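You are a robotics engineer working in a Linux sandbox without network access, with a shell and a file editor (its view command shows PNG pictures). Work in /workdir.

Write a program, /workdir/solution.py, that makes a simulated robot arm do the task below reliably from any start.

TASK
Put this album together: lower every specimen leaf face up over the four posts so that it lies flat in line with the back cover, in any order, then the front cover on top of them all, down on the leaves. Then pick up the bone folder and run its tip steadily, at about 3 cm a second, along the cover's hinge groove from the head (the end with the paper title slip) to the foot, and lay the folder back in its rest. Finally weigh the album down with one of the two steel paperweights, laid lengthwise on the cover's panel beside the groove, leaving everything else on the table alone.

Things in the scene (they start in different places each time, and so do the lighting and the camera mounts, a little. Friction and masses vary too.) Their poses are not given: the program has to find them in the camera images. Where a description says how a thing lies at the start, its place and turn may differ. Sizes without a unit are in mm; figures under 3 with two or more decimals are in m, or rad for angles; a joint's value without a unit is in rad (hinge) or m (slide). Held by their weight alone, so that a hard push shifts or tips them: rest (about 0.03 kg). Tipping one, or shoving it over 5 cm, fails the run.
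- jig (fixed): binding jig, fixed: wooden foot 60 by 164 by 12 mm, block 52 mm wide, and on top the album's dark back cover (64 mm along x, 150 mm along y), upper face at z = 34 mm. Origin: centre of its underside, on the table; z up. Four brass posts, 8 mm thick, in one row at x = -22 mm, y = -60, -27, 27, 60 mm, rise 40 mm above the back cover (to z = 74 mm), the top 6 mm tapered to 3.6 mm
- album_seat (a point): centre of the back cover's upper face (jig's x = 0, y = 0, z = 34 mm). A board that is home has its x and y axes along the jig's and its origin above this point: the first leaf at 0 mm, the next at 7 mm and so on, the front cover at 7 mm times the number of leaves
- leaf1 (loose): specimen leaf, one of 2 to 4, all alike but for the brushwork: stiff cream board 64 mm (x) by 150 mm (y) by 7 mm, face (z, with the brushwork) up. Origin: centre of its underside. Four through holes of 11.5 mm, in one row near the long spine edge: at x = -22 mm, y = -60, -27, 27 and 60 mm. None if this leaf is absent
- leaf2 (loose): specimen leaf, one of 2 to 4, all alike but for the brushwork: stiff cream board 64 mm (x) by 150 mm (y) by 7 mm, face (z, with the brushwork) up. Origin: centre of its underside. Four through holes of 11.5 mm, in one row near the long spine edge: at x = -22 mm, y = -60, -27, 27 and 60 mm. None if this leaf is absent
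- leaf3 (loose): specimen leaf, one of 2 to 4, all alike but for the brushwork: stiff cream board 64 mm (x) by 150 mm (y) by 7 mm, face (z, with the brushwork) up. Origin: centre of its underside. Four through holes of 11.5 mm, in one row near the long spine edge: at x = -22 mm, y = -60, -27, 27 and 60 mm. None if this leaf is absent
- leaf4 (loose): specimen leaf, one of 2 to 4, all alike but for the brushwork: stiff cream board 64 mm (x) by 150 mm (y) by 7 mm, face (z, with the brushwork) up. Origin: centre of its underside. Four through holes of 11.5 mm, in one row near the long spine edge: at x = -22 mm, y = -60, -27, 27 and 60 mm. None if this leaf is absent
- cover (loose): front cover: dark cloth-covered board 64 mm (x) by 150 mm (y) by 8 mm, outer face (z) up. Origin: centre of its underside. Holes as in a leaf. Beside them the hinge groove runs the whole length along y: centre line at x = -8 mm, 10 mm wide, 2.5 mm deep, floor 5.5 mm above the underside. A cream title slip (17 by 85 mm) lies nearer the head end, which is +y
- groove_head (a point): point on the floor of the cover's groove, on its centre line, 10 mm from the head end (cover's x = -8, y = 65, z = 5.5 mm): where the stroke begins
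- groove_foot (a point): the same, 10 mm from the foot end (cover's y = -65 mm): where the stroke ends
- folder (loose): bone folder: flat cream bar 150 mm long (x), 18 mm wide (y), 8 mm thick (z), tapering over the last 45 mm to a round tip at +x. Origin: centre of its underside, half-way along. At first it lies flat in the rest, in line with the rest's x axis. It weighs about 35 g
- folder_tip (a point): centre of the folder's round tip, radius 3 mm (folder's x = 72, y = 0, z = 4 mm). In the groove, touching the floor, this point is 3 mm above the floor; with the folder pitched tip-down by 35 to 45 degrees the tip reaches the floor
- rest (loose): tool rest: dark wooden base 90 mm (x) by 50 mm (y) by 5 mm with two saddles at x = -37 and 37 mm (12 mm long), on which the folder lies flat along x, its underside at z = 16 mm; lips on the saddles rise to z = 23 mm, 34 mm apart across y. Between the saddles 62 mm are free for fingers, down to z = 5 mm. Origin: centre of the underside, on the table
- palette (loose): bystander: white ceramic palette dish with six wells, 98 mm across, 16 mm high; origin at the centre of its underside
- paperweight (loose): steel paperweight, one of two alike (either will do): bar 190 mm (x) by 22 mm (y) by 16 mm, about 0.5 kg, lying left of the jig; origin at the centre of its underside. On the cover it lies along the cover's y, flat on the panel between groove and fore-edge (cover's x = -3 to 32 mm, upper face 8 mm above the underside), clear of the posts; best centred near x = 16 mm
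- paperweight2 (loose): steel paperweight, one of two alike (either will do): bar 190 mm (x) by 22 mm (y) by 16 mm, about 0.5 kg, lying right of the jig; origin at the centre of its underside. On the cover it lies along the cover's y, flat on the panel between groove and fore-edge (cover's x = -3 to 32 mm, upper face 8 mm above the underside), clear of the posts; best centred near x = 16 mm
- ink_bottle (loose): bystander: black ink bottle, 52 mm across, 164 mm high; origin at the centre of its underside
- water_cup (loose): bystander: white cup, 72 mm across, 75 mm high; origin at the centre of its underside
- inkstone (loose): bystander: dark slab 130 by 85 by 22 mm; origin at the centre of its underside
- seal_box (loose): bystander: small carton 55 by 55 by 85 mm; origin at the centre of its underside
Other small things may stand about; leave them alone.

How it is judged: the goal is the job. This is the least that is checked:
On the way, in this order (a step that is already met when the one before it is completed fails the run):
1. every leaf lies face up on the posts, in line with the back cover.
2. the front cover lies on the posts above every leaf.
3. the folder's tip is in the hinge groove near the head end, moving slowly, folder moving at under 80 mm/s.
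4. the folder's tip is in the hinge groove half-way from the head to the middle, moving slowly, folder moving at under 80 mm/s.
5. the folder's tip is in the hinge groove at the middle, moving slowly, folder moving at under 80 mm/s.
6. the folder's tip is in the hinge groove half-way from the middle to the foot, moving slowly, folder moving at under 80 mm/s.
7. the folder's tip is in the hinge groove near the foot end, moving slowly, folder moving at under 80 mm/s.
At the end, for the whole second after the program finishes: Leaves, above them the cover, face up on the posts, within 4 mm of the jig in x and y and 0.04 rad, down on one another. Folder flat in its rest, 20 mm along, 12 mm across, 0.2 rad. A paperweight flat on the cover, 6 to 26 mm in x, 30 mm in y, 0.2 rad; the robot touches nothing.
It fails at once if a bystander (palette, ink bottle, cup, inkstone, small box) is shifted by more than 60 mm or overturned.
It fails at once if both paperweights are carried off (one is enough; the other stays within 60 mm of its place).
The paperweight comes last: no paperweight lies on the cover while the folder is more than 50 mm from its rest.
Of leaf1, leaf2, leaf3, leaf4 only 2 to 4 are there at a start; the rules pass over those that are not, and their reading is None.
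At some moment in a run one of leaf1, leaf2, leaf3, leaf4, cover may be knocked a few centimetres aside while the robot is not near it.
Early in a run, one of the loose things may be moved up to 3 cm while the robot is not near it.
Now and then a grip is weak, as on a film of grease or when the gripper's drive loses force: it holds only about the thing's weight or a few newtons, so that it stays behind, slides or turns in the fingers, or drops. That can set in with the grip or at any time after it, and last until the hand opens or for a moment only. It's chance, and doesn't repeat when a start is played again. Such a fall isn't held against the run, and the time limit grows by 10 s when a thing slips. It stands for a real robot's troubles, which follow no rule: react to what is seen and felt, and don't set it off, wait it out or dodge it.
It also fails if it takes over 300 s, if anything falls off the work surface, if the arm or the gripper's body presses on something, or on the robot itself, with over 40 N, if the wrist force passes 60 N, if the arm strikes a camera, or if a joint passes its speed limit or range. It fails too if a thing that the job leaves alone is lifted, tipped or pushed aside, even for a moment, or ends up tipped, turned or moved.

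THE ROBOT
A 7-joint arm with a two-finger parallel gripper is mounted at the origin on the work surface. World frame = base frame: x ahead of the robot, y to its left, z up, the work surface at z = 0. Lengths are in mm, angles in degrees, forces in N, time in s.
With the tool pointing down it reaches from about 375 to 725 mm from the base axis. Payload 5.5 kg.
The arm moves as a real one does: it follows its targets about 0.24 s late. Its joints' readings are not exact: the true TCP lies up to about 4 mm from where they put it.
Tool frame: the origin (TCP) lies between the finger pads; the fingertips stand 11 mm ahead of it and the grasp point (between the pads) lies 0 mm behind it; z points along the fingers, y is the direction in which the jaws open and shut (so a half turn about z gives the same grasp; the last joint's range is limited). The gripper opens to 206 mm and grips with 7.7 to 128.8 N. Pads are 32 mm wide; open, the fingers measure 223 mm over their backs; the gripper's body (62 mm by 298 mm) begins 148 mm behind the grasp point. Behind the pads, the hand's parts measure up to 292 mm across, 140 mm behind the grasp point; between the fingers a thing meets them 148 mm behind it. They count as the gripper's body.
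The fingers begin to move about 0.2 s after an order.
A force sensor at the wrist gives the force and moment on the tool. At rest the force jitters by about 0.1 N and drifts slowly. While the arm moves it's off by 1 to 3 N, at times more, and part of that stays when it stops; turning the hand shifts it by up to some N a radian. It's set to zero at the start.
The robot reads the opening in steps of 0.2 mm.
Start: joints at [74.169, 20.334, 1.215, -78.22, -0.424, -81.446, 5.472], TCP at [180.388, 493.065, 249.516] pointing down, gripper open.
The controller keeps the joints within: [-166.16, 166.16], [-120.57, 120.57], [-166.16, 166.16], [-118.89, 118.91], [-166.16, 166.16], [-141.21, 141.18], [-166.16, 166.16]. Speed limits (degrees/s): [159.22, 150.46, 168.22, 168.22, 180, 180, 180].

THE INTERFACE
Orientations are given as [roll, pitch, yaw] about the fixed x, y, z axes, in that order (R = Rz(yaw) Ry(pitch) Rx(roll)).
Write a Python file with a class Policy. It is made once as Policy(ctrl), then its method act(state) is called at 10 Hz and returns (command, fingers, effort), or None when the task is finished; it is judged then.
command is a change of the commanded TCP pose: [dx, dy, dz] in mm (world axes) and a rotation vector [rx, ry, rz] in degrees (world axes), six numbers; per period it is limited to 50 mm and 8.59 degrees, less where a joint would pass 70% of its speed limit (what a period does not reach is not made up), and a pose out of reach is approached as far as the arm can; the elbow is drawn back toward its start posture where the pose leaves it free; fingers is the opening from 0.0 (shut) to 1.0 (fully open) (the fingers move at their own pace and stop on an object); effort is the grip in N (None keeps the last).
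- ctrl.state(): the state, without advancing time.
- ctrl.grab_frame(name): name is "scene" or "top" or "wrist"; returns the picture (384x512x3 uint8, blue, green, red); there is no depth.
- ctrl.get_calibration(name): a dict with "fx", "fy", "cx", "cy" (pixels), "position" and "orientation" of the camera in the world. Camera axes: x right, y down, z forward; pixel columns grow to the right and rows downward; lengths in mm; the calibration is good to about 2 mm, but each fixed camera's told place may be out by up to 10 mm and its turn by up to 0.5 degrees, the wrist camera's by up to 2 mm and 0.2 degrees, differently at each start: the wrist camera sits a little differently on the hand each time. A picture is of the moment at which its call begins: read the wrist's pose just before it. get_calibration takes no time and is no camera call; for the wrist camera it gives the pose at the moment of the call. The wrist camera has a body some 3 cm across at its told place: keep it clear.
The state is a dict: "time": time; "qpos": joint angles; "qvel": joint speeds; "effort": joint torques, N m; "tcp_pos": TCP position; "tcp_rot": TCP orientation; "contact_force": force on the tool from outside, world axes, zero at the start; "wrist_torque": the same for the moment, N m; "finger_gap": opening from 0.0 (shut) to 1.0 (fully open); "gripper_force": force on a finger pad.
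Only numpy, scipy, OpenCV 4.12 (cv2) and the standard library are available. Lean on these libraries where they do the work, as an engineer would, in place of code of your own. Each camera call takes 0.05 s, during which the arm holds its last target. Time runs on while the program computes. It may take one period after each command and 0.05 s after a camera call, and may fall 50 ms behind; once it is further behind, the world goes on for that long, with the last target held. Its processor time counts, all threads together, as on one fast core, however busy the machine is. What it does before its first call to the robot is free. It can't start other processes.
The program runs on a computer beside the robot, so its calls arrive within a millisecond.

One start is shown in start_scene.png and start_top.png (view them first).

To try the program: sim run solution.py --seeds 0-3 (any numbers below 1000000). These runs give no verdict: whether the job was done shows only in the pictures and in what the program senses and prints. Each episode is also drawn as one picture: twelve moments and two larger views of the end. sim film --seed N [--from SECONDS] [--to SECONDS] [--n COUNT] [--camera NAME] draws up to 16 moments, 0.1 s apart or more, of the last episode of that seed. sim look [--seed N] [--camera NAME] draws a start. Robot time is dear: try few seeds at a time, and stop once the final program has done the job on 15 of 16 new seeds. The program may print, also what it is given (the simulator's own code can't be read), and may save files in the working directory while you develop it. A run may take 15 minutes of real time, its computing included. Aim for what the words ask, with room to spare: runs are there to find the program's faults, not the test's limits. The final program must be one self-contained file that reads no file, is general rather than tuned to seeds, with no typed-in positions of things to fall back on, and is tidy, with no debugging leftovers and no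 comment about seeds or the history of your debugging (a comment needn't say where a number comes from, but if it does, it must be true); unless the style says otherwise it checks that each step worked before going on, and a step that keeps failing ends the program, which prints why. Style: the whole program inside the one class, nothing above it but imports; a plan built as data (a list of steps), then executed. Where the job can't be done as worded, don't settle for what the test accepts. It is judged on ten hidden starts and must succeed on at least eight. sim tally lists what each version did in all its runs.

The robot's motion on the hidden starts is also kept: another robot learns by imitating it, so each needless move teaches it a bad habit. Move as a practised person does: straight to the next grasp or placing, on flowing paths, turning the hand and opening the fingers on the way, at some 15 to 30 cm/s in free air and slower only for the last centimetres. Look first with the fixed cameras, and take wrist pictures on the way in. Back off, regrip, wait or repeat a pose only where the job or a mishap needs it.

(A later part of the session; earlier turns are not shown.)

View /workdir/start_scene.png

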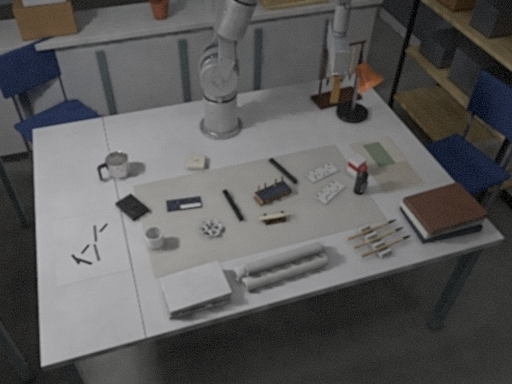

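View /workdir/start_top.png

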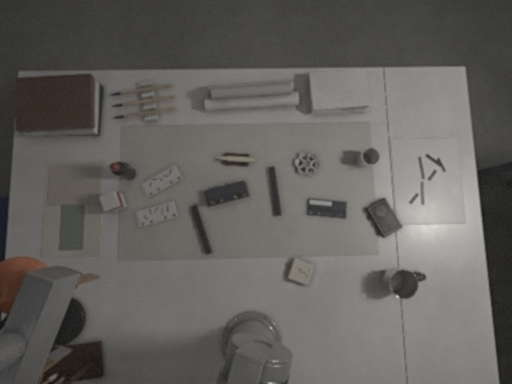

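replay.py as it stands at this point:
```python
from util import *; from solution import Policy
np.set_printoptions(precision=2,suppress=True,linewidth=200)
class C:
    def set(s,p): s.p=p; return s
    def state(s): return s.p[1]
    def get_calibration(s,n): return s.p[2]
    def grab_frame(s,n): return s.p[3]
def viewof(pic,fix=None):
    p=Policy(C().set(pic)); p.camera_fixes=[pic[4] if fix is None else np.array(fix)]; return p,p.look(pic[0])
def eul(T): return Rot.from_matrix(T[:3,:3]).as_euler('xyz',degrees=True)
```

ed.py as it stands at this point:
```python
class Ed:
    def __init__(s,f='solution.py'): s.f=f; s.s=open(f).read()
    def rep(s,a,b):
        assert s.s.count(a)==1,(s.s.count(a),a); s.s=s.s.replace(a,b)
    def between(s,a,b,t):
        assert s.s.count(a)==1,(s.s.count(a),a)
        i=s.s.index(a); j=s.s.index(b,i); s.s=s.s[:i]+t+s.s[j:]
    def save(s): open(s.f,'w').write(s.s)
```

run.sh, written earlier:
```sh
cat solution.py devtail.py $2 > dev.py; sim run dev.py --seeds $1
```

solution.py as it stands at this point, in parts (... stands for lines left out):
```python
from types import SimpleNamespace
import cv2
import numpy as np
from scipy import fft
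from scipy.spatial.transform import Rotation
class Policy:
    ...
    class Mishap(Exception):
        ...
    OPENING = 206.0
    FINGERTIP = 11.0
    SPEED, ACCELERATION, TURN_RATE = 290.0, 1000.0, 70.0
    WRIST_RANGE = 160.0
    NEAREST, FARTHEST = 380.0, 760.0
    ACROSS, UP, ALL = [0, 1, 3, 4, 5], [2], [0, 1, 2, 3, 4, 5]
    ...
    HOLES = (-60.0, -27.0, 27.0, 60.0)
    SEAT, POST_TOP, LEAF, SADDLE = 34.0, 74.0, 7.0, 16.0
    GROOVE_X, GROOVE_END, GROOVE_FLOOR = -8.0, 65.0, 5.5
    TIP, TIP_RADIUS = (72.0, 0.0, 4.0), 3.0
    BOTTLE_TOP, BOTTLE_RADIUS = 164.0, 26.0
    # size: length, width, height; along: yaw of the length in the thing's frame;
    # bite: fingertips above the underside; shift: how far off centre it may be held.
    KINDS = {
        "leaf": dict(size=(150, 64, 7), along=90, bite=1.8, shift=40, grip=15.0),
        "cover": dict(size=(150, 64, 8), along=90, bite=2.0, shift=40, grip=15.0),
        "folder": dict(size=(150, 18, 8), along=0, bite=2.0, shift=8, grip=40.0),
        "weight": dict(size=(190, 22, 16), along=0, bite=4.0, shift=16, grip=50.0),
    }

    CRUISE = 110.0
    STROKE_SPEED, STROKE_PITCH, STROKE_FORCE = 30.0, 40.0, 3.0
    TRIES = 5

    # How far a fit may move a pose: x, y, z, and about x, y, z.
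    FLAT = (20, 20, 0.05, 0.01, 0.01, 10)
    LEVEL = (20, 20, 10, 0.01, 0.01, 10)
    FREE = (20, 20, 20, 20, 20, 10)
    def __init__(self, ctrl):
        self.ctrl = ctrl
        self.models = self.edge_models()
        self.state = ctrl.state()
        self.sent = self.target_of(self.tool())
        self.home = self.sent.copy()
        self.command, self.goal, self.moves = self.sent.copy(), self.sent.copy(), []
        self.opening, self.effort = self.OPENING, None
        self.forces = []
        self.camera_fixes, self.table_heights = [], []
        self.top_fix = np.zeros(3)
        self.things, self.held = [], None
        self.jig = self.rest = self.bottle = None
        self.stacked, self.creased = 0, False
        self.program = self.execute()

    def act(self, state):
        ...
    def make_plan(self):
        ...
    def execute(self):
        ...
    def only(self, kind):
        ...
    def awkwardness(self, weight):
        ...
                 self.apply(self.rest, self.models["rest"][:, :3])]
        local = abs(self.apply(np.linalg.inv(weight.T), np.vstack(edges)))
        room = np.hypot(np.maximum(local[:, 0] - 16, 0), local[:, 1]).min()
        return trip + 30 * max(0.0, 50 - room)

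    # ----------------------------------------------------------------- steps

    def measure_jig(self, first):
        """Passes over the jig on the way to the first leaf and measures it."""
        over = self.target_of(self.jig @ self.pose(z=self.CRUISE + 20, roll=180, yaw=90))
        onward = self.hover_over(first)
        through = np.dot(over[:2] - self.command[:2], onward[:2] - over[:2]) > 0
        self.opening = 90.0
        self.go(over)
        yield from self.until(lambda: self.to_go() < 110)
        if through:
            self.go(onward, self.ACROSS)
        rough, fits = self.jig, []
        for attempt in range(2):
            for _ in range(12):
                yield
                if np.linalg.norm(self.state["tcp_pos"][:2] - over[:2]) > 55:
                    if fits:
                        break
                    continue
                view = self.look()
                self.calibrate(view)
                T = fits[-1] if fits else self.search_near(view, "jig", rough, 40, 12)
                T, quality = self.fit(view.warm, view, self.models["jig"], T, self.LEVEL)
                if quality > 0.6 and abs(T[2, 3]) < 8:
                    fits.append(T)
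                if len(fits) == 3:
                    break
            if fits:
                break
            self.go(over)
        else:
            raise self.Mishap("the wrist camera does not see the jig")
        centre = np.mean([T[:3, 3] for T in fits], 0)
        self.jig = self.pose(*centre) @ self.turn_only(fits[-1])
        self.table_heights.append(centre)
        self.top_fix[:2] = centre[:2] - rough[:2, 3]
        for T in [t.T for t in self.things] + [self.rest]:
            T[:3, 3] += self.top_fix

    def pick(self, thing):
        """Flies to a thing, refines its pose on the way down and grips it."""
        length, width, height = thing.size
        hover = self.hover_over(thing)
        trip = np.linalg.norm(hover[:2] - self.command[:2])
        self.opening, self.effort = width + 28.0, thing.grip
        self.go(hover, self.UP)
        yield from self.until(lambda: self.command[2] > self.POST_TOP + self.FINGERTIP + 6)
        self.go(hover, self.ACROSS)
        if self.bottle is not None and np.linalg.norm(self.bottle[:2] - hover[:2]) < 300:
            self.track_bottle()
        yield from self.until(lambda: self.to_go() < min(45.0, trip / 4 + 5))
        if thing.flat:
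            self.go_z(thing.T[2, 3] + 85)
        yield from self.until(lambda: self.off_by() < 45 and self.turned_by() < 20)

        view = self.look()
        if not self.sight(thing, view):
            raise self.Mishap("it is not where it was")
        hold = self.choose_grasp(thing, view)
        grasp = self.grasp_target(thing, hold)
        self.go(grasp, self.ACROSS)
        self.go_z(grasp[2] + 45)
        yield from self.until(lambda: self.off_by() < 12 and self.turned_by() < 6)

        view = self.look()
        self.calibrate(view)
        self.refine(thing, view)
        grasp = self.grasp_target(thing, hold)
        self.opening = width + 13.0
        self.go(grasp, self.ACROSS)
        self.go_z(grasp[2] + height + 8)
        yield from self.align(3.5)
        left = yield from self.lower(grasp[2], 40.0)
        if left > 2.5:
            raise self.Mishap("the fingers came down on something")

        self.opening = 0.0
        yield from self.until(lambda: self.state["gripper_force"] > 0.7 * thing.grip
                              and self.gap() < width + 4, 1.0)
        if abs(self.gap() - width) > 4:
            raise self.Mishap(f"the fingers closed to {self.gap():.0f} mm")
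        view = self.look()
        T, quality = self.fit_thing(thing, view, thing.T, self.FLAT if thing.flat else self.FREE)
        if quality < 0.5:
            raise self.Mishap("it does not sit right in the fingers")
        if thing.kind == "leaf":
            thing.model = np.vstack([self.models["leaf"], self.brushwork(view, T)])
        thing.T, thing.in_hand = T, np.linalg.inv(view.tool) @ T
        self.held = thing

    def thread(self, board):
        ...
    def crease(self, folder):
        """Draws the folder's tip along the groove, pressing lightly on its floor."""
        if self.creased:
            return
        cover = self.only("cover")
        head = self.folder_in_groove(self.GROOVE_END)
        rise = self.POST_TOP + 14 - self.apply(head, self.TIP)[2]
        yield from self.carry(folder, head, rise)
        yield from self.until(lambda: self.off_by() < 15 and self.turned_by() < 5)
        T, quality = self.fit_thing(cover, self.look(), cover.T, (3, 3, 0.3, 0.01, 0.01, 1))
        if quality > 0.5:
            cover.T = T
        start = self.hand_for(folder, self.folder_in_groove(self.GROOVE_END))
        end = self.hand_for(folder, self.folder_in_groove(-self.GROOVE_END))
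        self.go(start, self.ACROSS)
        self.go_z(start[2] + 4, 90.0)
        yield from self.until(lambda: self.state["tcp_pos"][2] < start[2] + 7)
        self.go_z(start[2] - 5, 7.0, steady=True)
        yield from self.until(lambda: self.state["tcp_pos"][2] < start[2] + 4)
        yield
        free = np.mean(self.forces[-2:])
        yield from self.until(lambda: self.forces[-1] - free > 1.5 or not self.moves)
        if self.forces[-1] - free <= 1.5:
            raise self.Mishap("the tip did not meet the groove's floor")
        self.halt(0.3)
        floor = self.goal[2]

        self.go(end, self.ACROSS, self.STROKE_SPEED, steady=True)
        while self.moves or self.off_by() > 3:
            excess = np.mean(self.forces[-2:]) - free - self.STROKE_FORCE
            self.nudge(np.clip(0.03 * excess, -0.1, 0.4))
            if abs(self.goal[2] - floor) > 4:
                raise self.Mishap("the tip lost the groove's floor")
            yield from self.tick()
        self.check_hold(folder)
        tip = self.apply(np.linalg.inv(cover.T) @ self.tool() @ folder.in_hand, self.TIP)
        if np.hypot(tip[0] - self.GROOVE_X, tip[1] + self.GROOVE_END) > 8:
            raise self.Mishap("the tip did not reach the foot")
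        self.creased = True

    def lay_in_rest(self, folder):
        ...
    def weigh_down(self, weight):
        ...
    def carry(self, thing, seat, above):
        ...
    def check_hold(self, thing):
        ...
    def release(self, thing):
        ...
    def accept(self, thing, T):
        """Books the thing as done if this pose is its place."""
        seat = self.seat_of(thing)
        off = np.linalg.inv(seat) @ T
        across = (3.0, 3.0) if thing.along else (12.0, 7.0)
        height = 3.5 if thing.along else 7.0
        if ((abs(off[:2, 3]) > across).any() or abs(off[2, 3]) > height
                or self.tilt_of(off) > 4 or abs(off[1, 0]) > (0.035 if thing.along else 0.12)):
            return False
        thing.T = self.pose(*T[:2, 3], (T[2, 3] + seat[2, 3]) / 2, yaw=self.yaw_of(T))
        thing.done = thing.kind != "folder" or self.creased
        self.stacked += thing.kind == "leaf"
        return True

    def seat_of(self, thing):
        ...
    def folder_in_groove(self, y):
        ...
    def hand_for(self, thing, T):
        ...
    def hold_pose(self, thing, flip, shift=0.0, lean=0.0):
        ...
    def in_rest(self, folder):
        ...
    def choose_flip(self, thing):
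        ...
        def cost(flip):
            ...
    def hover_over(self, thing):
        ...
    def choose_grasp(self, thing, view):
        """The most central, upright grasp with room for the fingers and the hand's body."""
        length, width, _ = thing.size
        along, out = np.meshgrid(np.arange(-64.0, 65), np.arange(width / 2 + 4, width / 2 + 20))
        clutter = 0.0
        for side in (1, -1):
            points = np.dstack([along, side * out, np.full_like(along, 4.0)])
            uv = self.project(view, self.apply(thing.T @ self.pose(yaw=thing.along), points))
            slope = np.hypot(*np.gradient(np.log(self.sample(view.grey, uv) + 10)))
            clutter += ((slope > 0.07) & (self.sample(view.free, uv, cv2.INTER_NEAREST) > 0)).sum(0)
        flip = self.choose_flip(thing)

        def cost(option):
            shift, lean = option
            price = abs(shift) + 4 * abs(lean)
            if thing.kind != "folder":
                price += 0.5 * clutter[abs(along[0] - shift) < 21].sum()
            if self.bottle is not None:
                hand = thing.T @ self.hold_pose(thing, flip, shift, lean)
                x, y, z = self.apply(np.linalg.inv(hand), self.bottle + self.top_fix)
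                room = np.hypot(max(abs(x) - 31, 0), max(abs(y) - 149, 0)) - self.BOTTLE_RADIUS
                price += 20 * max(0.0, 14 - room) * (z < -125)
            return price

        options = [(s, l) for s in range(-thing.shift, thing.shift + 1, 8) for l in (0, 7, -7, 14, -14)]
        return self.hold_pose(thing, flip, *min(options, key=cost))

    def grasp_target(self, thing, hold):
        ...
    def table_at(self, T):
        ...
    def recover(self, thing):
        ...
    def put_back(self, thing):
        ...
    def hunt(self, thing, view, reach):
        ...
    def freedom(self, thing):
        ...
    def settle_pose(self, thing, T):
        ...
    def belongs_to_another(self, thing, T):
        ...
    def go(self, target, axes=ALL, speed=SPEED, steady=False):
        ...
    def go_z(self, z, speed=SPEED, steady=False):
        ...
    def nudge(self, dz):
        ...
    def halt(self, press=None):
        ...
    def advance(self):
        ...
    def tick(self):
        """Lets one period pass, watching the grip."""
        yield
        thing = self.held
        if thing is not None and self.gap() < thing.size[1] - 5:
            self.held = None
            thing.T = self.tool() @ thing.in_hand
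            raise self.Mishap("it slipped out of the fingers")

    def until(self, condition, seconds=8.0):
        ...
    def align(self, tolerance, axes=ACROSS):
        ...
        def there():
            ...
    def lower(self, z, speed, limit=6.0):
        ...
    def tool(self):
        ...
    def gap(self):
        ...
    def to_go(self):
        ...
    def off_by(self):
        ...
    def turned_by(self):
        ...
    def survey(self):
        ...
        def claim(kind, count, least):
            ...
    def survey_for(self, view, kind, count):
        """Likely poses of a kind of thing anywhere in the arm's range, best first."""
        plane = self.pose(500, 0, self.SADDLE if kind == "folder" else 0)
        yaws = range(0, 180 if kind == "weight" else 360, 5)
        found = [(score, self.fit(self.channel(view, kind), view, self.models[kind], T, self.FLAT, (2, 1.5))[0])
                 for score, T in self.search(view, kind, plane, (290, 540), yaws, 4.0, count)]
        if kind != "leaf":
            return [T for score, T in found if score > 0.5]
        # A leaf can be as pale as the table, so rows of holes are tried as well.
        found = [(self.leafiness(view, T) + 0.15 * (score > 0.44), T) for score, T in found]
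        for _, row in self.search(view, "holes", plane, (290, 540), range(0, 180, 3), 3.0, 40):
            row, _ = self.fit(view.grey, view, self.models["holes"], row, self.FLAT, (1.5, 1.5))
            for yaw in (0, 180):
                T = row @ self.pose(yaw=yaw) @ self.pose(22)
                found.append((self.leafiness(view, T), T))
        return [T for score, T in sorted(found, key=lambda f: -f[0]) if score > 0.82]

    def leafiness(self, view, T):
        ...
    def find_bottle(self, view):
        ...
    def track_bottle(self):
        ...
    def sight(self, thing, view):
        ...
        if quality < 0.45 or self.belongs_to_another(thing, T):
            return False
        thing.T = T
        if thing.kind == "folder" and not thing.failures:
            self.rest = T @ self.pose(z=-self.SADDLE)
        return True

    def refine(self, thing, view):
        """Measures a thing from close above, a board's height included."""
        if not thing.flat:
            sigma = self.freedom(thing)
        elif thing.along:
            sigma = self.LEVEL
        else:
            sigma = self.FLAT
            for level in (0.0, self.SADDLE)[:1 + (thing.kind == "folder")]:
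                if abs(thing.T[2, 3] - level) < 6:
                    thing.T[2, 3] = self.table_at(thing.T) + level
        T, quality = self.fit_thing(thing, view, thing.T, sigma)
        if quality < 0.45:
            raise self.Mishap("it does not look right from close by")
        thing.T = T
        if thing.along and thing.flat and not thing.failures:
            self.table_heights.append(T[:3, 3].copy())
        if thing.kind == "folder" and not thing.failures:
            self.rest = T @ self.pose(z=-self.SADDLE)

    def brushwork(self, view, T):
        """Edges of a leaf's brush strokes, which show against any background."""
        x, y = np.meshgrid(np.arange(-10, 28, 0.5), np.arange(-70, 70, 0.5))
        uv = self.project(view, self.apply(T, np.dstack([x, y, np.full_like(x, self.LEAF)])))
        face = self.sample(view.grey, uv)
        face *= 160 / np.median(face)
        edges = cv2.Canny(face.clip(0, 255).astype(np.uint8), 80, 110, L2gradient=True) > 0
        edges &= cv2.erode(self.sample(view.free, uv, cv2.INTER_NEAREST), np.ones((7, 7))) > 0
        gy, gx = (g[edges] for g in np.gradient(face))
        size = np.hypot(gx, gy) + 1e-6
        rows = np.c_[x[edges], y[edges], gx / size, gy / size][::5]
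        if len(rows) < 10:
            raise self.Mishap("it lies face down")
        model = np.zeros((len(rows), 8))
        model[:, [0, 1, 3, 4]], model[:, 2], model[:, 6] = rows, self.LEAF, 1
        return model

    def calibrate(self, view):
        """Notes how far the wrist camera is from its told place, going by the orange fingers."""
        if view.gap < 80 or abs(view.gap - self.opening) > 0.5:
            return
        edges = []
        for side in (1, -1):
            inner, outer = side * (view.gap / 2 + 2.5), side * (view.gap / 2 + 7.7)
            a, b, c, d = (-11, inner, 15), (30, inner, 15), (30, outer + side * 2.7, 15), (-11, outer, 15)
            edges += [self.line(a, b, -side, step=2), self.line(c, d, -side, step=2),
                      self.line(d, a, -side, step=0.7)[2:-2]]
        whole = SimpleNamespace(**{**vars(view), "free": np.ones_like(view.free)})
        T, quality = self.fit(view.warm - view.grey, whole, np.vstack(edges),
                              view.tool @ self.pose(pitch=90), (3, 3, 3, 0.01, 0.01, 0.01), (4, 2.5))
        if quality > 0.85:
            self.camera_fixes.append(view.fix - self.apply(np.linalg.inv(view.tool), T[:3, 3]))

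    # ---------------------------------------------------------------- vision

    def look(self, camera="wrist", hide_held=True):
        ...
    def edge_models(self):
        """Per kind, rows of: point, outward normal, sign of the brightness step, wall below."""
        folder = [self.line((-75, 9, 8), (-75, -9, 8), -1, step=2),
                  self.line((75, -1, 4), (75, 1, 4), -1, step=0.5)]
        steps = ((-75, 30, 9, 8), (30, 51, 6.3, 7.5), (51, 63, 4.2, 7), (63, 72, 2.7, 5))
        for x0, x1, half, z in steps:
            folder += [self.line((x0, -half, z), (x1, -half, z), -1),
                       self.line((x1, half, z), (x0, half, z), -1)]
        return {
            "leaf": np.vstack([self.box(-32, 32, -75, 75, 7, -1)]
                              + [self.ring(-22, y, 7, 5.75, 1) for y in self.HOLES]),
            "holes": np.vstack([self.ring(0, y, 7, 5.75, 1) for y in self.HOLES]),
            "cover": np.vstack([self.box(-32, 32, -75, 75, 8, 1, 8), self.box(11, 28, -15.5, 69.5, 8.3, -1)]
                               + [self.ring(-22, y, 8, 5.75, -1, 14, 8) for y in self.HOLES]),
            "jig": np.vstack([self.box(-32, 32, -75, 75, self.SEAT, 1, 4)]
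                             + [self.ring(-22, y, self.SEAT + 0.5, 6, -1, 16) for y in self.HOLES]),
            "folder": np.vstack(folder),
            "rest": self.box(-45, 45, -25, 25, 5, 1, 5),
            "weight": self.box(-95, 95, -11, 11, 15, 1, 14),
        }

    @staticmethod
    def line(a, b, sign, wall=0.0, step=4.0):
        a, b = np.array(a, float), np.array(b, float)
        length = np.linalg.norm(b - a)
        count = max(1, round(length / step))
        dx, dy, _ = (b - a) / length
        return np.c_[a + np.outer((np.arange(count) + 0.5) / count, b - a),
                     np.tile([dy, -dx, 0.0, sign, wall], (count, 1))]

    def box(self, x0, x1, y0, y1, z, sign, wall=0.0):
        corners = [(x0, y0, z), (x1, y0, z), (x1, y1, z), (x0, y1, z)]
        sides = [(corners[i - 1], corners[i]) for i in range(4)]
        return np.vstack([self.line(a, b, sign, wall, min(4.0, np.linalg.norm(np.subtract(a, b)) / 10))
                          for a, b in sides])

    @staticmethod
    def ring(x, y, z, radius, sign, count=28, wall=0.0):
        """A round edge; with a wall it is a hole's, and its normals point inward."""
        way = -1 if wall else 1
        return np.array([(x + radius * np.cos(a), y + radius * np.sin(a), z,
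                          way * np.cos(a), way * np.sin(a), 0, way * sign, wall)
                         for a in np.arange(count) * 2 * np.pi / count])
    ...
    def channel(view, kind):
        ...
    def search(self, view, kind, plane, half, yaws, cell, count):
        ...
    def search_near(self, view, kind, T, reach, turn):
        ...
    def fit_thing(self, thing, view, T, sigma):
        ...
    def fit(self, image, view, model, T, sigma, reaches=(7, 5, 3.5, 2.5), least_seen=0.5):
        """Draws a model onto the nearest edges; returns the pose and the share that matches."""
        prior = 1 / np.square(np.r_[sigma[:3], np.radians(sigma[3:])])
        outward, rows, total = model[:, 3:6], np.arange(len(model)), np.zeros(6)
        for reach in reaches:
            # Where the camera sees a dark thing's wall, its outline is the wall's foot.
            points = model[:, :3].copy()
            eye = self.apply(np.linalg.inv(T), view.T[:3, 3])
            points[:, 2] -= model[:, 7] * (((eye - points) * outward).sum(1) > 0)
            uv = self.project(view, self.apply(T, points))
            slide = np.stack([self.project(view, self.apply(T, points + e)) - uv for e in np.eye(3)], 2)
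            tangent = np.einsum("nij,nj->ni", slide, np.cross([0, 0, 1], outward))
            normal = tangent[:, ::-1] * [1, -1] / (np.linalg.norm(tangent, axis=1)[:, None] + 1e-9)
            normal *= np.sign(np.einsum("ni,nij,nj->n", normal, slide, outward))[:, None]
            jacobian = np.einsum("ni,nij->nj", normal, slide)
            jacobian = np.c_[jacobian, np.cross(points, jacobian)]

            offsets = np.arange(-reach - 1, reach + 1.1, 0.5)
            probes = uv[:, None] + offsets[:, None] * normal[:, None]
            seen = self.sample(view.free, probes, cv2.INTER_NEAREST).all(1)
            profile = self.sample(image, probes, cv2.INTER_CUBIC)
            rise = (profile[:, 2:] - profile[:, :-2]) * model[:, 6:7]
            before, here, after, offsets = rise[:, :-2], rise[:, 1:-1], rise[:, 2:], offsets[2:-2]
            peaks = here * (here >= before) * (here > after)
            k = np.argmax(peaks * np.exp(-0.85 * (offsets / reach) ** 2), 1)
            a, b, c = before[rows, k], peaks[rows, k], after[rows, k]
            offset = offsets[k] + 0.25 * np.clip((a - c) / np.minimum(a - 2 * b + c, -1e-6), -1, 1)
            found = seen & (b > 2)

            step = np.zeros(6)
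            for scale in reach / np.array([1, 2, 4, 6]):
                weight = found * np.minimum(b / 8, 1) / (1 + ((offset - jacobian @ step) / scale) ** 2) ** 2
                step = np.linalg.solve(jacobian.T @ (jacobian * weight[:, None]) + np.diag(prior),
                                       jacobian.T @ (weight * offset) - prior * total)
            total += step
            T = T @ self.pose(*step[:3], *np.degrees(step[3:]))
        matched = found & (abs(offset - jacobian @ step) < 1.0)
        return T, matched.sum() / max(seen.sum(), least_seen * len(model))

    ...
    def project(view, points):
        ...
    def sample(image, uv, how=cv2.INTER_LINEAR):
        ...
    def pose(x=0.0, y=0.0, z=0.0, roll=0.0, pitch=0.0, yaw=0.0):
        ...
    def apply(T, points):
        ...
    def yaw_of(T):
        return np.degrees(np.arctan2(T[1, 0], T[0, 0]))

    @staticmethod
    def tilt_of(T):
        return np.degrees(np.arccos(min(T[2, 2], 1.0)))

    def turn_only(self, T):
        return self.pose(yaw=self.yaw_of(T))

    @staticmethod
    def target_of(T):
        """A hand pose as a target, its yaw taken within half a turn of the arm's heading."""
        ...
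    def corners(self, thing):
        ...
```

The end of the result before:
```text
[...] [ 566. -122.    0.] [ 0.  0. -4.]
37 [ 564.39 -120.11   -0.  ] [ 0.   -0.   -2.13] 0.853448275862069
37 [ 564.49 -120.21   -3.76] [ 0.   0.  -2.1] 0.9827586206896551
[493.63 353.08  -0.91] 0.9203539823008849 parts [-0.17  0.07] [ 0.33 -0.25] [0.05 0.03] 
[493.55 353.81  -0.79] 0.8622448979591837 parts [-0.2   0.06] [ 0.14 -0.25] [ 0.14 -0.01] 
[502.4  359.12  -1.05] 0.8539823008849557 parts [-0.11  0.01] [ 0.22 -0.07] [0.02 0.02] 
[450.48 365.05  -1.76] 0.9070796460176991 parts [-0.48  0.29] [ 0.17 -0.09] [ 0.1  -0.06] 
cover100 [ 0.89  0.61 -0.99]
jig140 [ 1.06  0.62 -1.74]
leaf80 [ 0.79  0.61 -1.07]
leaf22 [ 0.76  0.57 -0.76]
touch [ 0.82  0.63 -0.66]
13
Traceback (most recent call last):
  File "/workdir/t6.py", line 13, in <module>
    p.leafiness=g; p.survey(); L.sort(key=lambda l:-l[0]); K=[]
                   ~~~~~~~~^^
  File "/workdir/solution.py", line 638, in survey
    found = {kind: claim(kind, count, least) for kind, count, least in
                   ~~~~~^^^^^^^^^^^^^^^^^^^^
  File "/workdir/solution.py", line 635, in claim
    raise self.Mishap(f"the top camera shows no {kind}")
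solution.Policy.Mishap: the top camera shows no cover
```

```bash
cd /workdir; cat > t11.py <<'E'
from replay import *
log,pics,lines=load('d/r219254311.pkl')
o=[]
for i,k,T0 in[(19,'cover',(502.4,359.1,-1,0,0,15.9)),(36,'weight',(564.4,-120.2,-2.5,0,0,-2.1))]:
    p,v=viewof(pics[i]); T=p.pose(*T0); uv=p.project(v,p.apply(T,p.models[k][:,:3])); x0,y0=(uv.mean(0)-[70,125]).astype(int)
    r=cv2.resize(pics[i][3][y0:y0+250,x0:x0+140],None,fx=6,fy=6,interpolation=cv2.INTER_CUBIC)
    for q in uv: cv2.circle(r,tuple(np.round((q-[x0,y0]+.5)*6-.5).astype(int)),1,(0,0,255))
    o.append(r)
cv2.imwrite('m.png',np.hstack(o))
E
python3 t11.py
```

View /workdir/m.png

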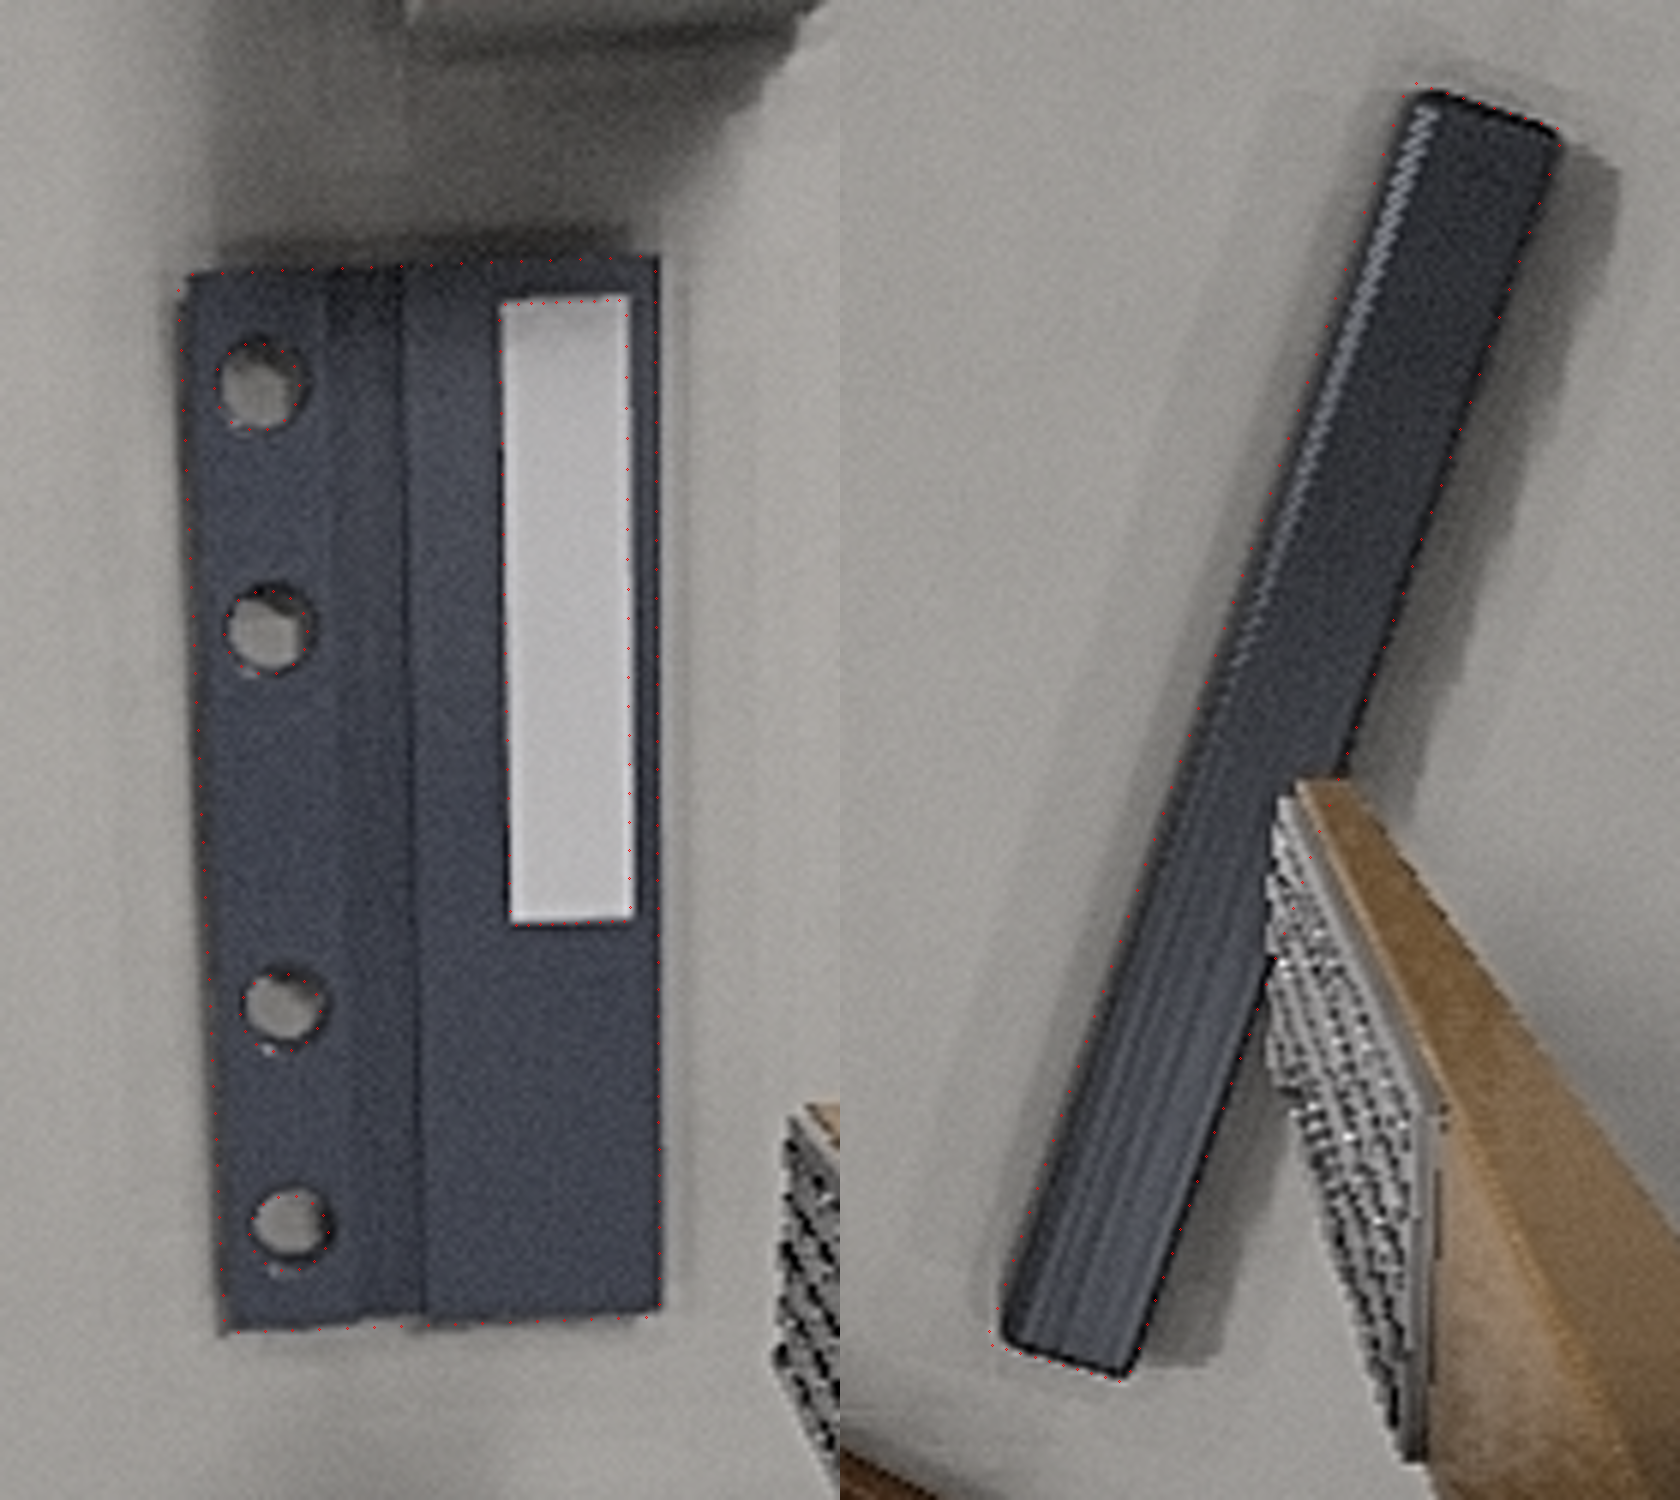

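```bash
cd /workdir; python3 - <<'E'
from ed import Ed
e=Ed()
e.rep('self.box(-95, 95, -11, 11, 15, 1, 14)','self.box(-94.7, 94.7, -11, 11, 13, 1, 9)')
e.rep('self.box(11, 28, -15.5, 69.5, 8.3, -1)','self.box(10.8, 27.8, -15.5, 69.5, 8.3, -1)')
e.rep('abs(offset - jacobian @ step) < 1.0)','abs(offset - jacobian @ step) < 1.2)')
e.rep("return [T for score, T in found if score > 0.5]","return [T for score, T in found if score > 0.35]")
# calibration applies to the picture it was made from
e.rep('''            self.camera_fixes.append(view.fix - self.apply(np.linalg.inv(view.tool), T[:3, 3]))
''','''            self.camera_fixes.append(view.fix - self.apply(np.linalg.inv(view.tool), T[:3, 3]))
            fix = np.median(self.camera_fixes, 0)
            view.T[:3, 3] += view.tool[:3, :3] @ (fix - view.fix)
            view.fix = fix
''')
e.between('    def measure_jig(','    def pick(','''    def measure_jig(self, first):
        """Passes over the jig on the way to the first leaf and measures it."""
        rough, fits = self.jig, []
        over = self.target_of(rough @ self.pose(z=self.CRUISE + 10, roll=180, yaw=90))
        onward = self.hover_over(first)
        through = np.dot(over[:2] - self.command[:2], onward[:2] - over[:2]) > 0
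        self.opening = 92.0
        self.go(over)
        yield from self.until(lambda: self.to_go() < 30)
        if through:
            self.go(onward, self.ACROSS)
        for _ in range(30):
            yield
            away = np.linalg.norm(self.state["tcp_pos"][:2] - over[:2])
            if away < 45:
                view = self.look()
                self.calibrate(view)
                T = fits[-1] if fits else self.search_near(view, "jig", rough, 40, 12)
                T, quality = self.fit(view.warm, view, self.models["jig"], T, self.LEVEL)
                if quality > 0.65 and abs(T[2, 3]) < 8:
                    fits.append(T)
            if len(fits) == (4 if through else 3) or (fits and away > 45):
                break
            if not fits and away > 45 and self.to_go() > 30:
                self.go(over)
        if not fits:
            raise self.Mishap("the wrist camera does not see the jig")
        centre = np.median([T[:3, 3] for T in fits], 0)
        turn = np.median([self.yaw_of(np.linalg.inv(rough) @ T) for T in fits])
        self.jig = self.pose(*centre, yaw=self.yaw_of(rough) + turn)
        self.table_heights.append(centre)
        self.top_fix[:2] = centre[:2] - rough[:2, 3]
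        for T in [t.T for t in self.things] + [self.rest]:
            T[:3, 3] += self.top_fix

''')
e.rep('''            if not fits and away > 45 and self.to_go() > 30:
                self.go(over)
''','''            if not fits and tick == 8:
                self.go(over)
''')
e.rep("for _ in range(30):\n            yield\n","for tick in range(35):\n            yield\n")
e.between('    def turn_only(','    @staticmethod\n    def target_of','')
# stroke
e.rep('STROKE_FORCE = 30.0, 40.0, 3.0','STROKE_FORCE = 30.0, 40.0, 7.0')
e.rep('shift=8, grip=40.0','shift=8, grip=70.0')
e.rep('(3, 3, 0.3, 0.01, 0.01, 1))','(4, 4, 2, 0.01, 0.01, 1))')
e.rep('''        self.halt(0.3)
        floor = self.goal[2]
''','''        self.halt(0.6)
        floor = self.state["tcp_pos"][2]
''')
e.rep('''            self.nudge(np.clip(0.03 * excess, -0.1, 0.4))
            if abs(self.goal[2] - floor) > 4:''','''            self.nudge(np.clip(0.04 * excess, -0.3, 0.4))
            if self.state["tcp_pos"][2] < floor - 7:''')
e.rep("self.go_z(start[2] + 4, 90.0)\n        yield from self.until(lambda: self.state[\"tcp_pos\"][2] < start[2] + 7)","self.go_z(start[2] + 4, 90.0)\n        yield from self.until(lambda: self.command[2] < start[2] + 4.5)")
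e.rep('''        yield from self.until(lambda: self.state["tcp_pos"][2] < start[2] + 4)
        yield
        free = np.mean(self.forces[-2:])
''','''        yield from self.until(lambda: self.state["tcp_pos"][2] < start[2] + 5)
        free = np.median(self.forces)
''')
e.rep('self.forces[-1] - free > 1.5 or','self.forces[-1] - free > 2.5 or')
e.rep('self.forces[-1] - free <= 1.5','self.forces[-1] - free <= 2.5')
e.rep('self.go_z(start[2] - 5, 7.0','self.go_z(start[2] - 8, 7.0')
# watchdog
e.rep('''        """Lets one period pass, watching the grip."""
        yield
''','''        """Lets one period pass, watching the wrist force and the grip."""
        yield
        if np.linalg.norm(self.state["contact_force"]) > self.MOST_FORCE and not self.easing:
            self.halt(-5.0)
            self.easing = True
            raise self.Mishap("the hand pressed too hard")
        self.easing &= np.linalg.norm(self.state["contact_force"]) > self.MOST_FORCE / 2
''')
e.rep("    TRIES = 5\n","    MOST_FORCE = 38.0\n    TRIES = 5\n")
e.rep("        self.forces = []\n","        self.forces, self.easing = [], False\n")
# clutter
e.rep('''            slope = np.hypot(*np.gradient(np.log(self.sample(view.grey, uv) + 10)))
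            clutter += ((slope > 0.07) & (self.sample(view.free, uv, cv2.INTER_NEAREST) > 0)).sum(0)''',
'''            slope = abs(np.gradient(np.log(self.sample(view.grey, uv) + 10), axis=1))
            clutter += ((slope > 0.07) & (self.sample(view.free, uv, cv2.INTER_NEAREST) > 0)).sum(0)''')
e.between('    def refine(','    def brushwork(','''    def refine(self, thing, view):
        """Measures a thing from close above, a board's height included."""
        sigma = self.freedom(thing)
        if thing.flat:
            sigma, expected = self.FLAT, self.level_of(thing)
            if expected is not None:
                thing.T[2, 3] = expected
            if thing.along:
                T, _ = self.fit_thing(thing, view, thing.T, self.LEVEL)
                doubt = 2.5 if thing.kind == "leaf" else 1.2
                thing.T[2, 3] += np.clip(T[2, 3] - thing.T[2, 3], -doubt, doubt)
                if expected is not None:
                    self.table_heights.append(thing.T[:3, 3].copy())
        T, quality = self.fit_thing(thing, view, thing.T, sigma)
        if quality < 0.45:
            raise self.Mishap("it does not look right from close by")
        thing.T = T
        if thing.kind == "folder" and not thing.failures:
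            self.rest = T @ self.pose(z=-self.SADDLE)

    def level_of(self, thing):
        """The height of the table or the saddles, if the thing lies on one of them."""
        table = self.table_at(thing.T)
        if thing.kind == "folder" and self.in_rest(thing):
            return table + self.SADDLE
        return table if thing.T[2, 3] < table + 4.5 or not thing.failures else None

''')
e.rep('''        thing.T = self.pose(*T[:2, 3], (T[2, 3] + seat[2, 3]) / 2, yaw=self.yaw_of(T))
''','''        if thing.kind == "leaf":
            self.jig[2, 3] += off[2, 3] / (self.stacked + 1.3)
        thing.T = self.pose(*T[:2, 3], self.seat_of(thing)[2, 3], yaw=self.yaw_of(T))
''')
e.save()
E
cat > touch.py <<'E'

class Policy(Policy):
    def make_plan(s):
        p=super().make_plan(); return p[:2]
    def lower(s,z,*a):
        s.go_z(z+1.5,40); yield from s.until(lambda: not s.moves); yield; yield; yield
        f=np.median(s.forces); s.go_z(z-6,2.5,True)
        yield from s.until(lambda: s.forces[-1]-f>2.5 or not s.moves)
        print('TOUCH planned bite 1.8, actual %.2f'%(z-s.state['tcp_pos'][2]),'F %.1f'%(s.forces[-1]-f),'fix',np.round(s.camera_fixes,2).tolist(),'table',np.round(s.table_heights,1)[:,2])
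        s.halt(-3); yield; yield; yield
        s.things[0].failures=9; s.program=iter([]); yield
E
sh run.sh 3-7 touch.py 2>&1 | grep -v drawn; python3 t5.py 0 100 | awk '{print $1,$3,$(NF-8),$(NF-7),$(NF-6),$(NF-5),$(NF-4),$(NF-3),$(NF-2),$(NF-1),$NF}' | grep -E "FAIL|None|1[0-9][0-9],|1[0-9][0-9]\]" | grep -E "FAIL|None|-1[0-9][0-9]|1[2-9][0-9][],]"
```

```text
seed 3: ran (11.54 s, 0.49 s of it while the program computed)
  peaks (forces smoothed over 0.04 s; joint_speed as a share of its limit): {'wrist_N': 6.43, 'joint_speed': 0.29}
  printed:
    d/r219578632.pkl
    TOUCH planned bite 1.8, actual 3.61 F 4.2 fix [[-0.19, 0.73, -1.33], [-0.03, 0.77, -1.87], [0.02, 0.79, -2.12], [-0.04, 0.74, -2.05]] table [-1.2  0.1]
seed 4: ran (11.05 s, 0.5 s of it while the program computed)
  peaks (forces smoothed over 0.04 s; joint_speed as a share of its limit): {'wrist_N': 4.5, 'joint_speed': 0.26}
  printed:
    d/r219578630.pkl
    TOUCH planned bite 1.8, actual 3.33 F 7.0 fix [[-0.5, 0.89, -3.04], [-0.4, 0.92, -4.02], [-0.35, 0.89, -4.08], [-0.3, 0.91, -4.48], [-0.6, 0.8, -4.27]] table [-0.4 -0.1]
seed 5: ran (10.44 s, 0.49 s of it while the program computed)
  peaks (forces smoothed over 0.04 s; joint_speed as a share of its limit): {'wrist_N': 26.6, 'joint_speed': 0.29}
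  printed:
    d/r219578642.pkl
    TOUCH planned bite 1.8, actual 3.64 F 14.0 fix [[-1.47, 0.64, -2.9], [-1.64, 0.62, -3.11], [-1.63, 0.54, -3.31], [-1.6, 0.58, -3.03], [-1.7, 0.53, -2.7]] table [-0.3  0.9]
seed 6: ran (11.13 s, 0.48 s of it while the program computed)
  peaks (forces smoothed over 0.04 s; joint_speed as a share of its limit): {'wrist_N': 7.67, 'joint_speed': 0.27}
  printed:
    d/r219578668.pkl
    TOUCH planned bite 1.8, actual 3.51 F 6.8 fix [[0.25, 0.4, -1.03], [0.23, 0.38, -1.15], [0.28, 0.38, -1.43], [0.18, 0.41, -1.05], [0.33, 0.48, -1.33]] table [-0.9  0.3]
seed 7: ran (11.52 s, 0.47 s of it while the program computed)
  peaks (forces smoothed over 0.04 s; joint_speed as a share of its limit): {'wrist_N': 1.57, 'joint_speed': 0.26}
  printed:
    d/r219586741.pkl
    TOUCH planned bite 1.8, actual 5.14 F 0.3 fix [[0.16, 0.97, -2.33], [0.46, 1.05, -3.37], [0.41, 1.04, -3.3], [0.48, 1.02, -3.44], [0.14, 1.18, -2.42]] table [0.9 2.9]
5 run
59 2 '0.62/0', '0.62/0', '0.56/0'] None [-6, 20, 104, 3, -16]
```

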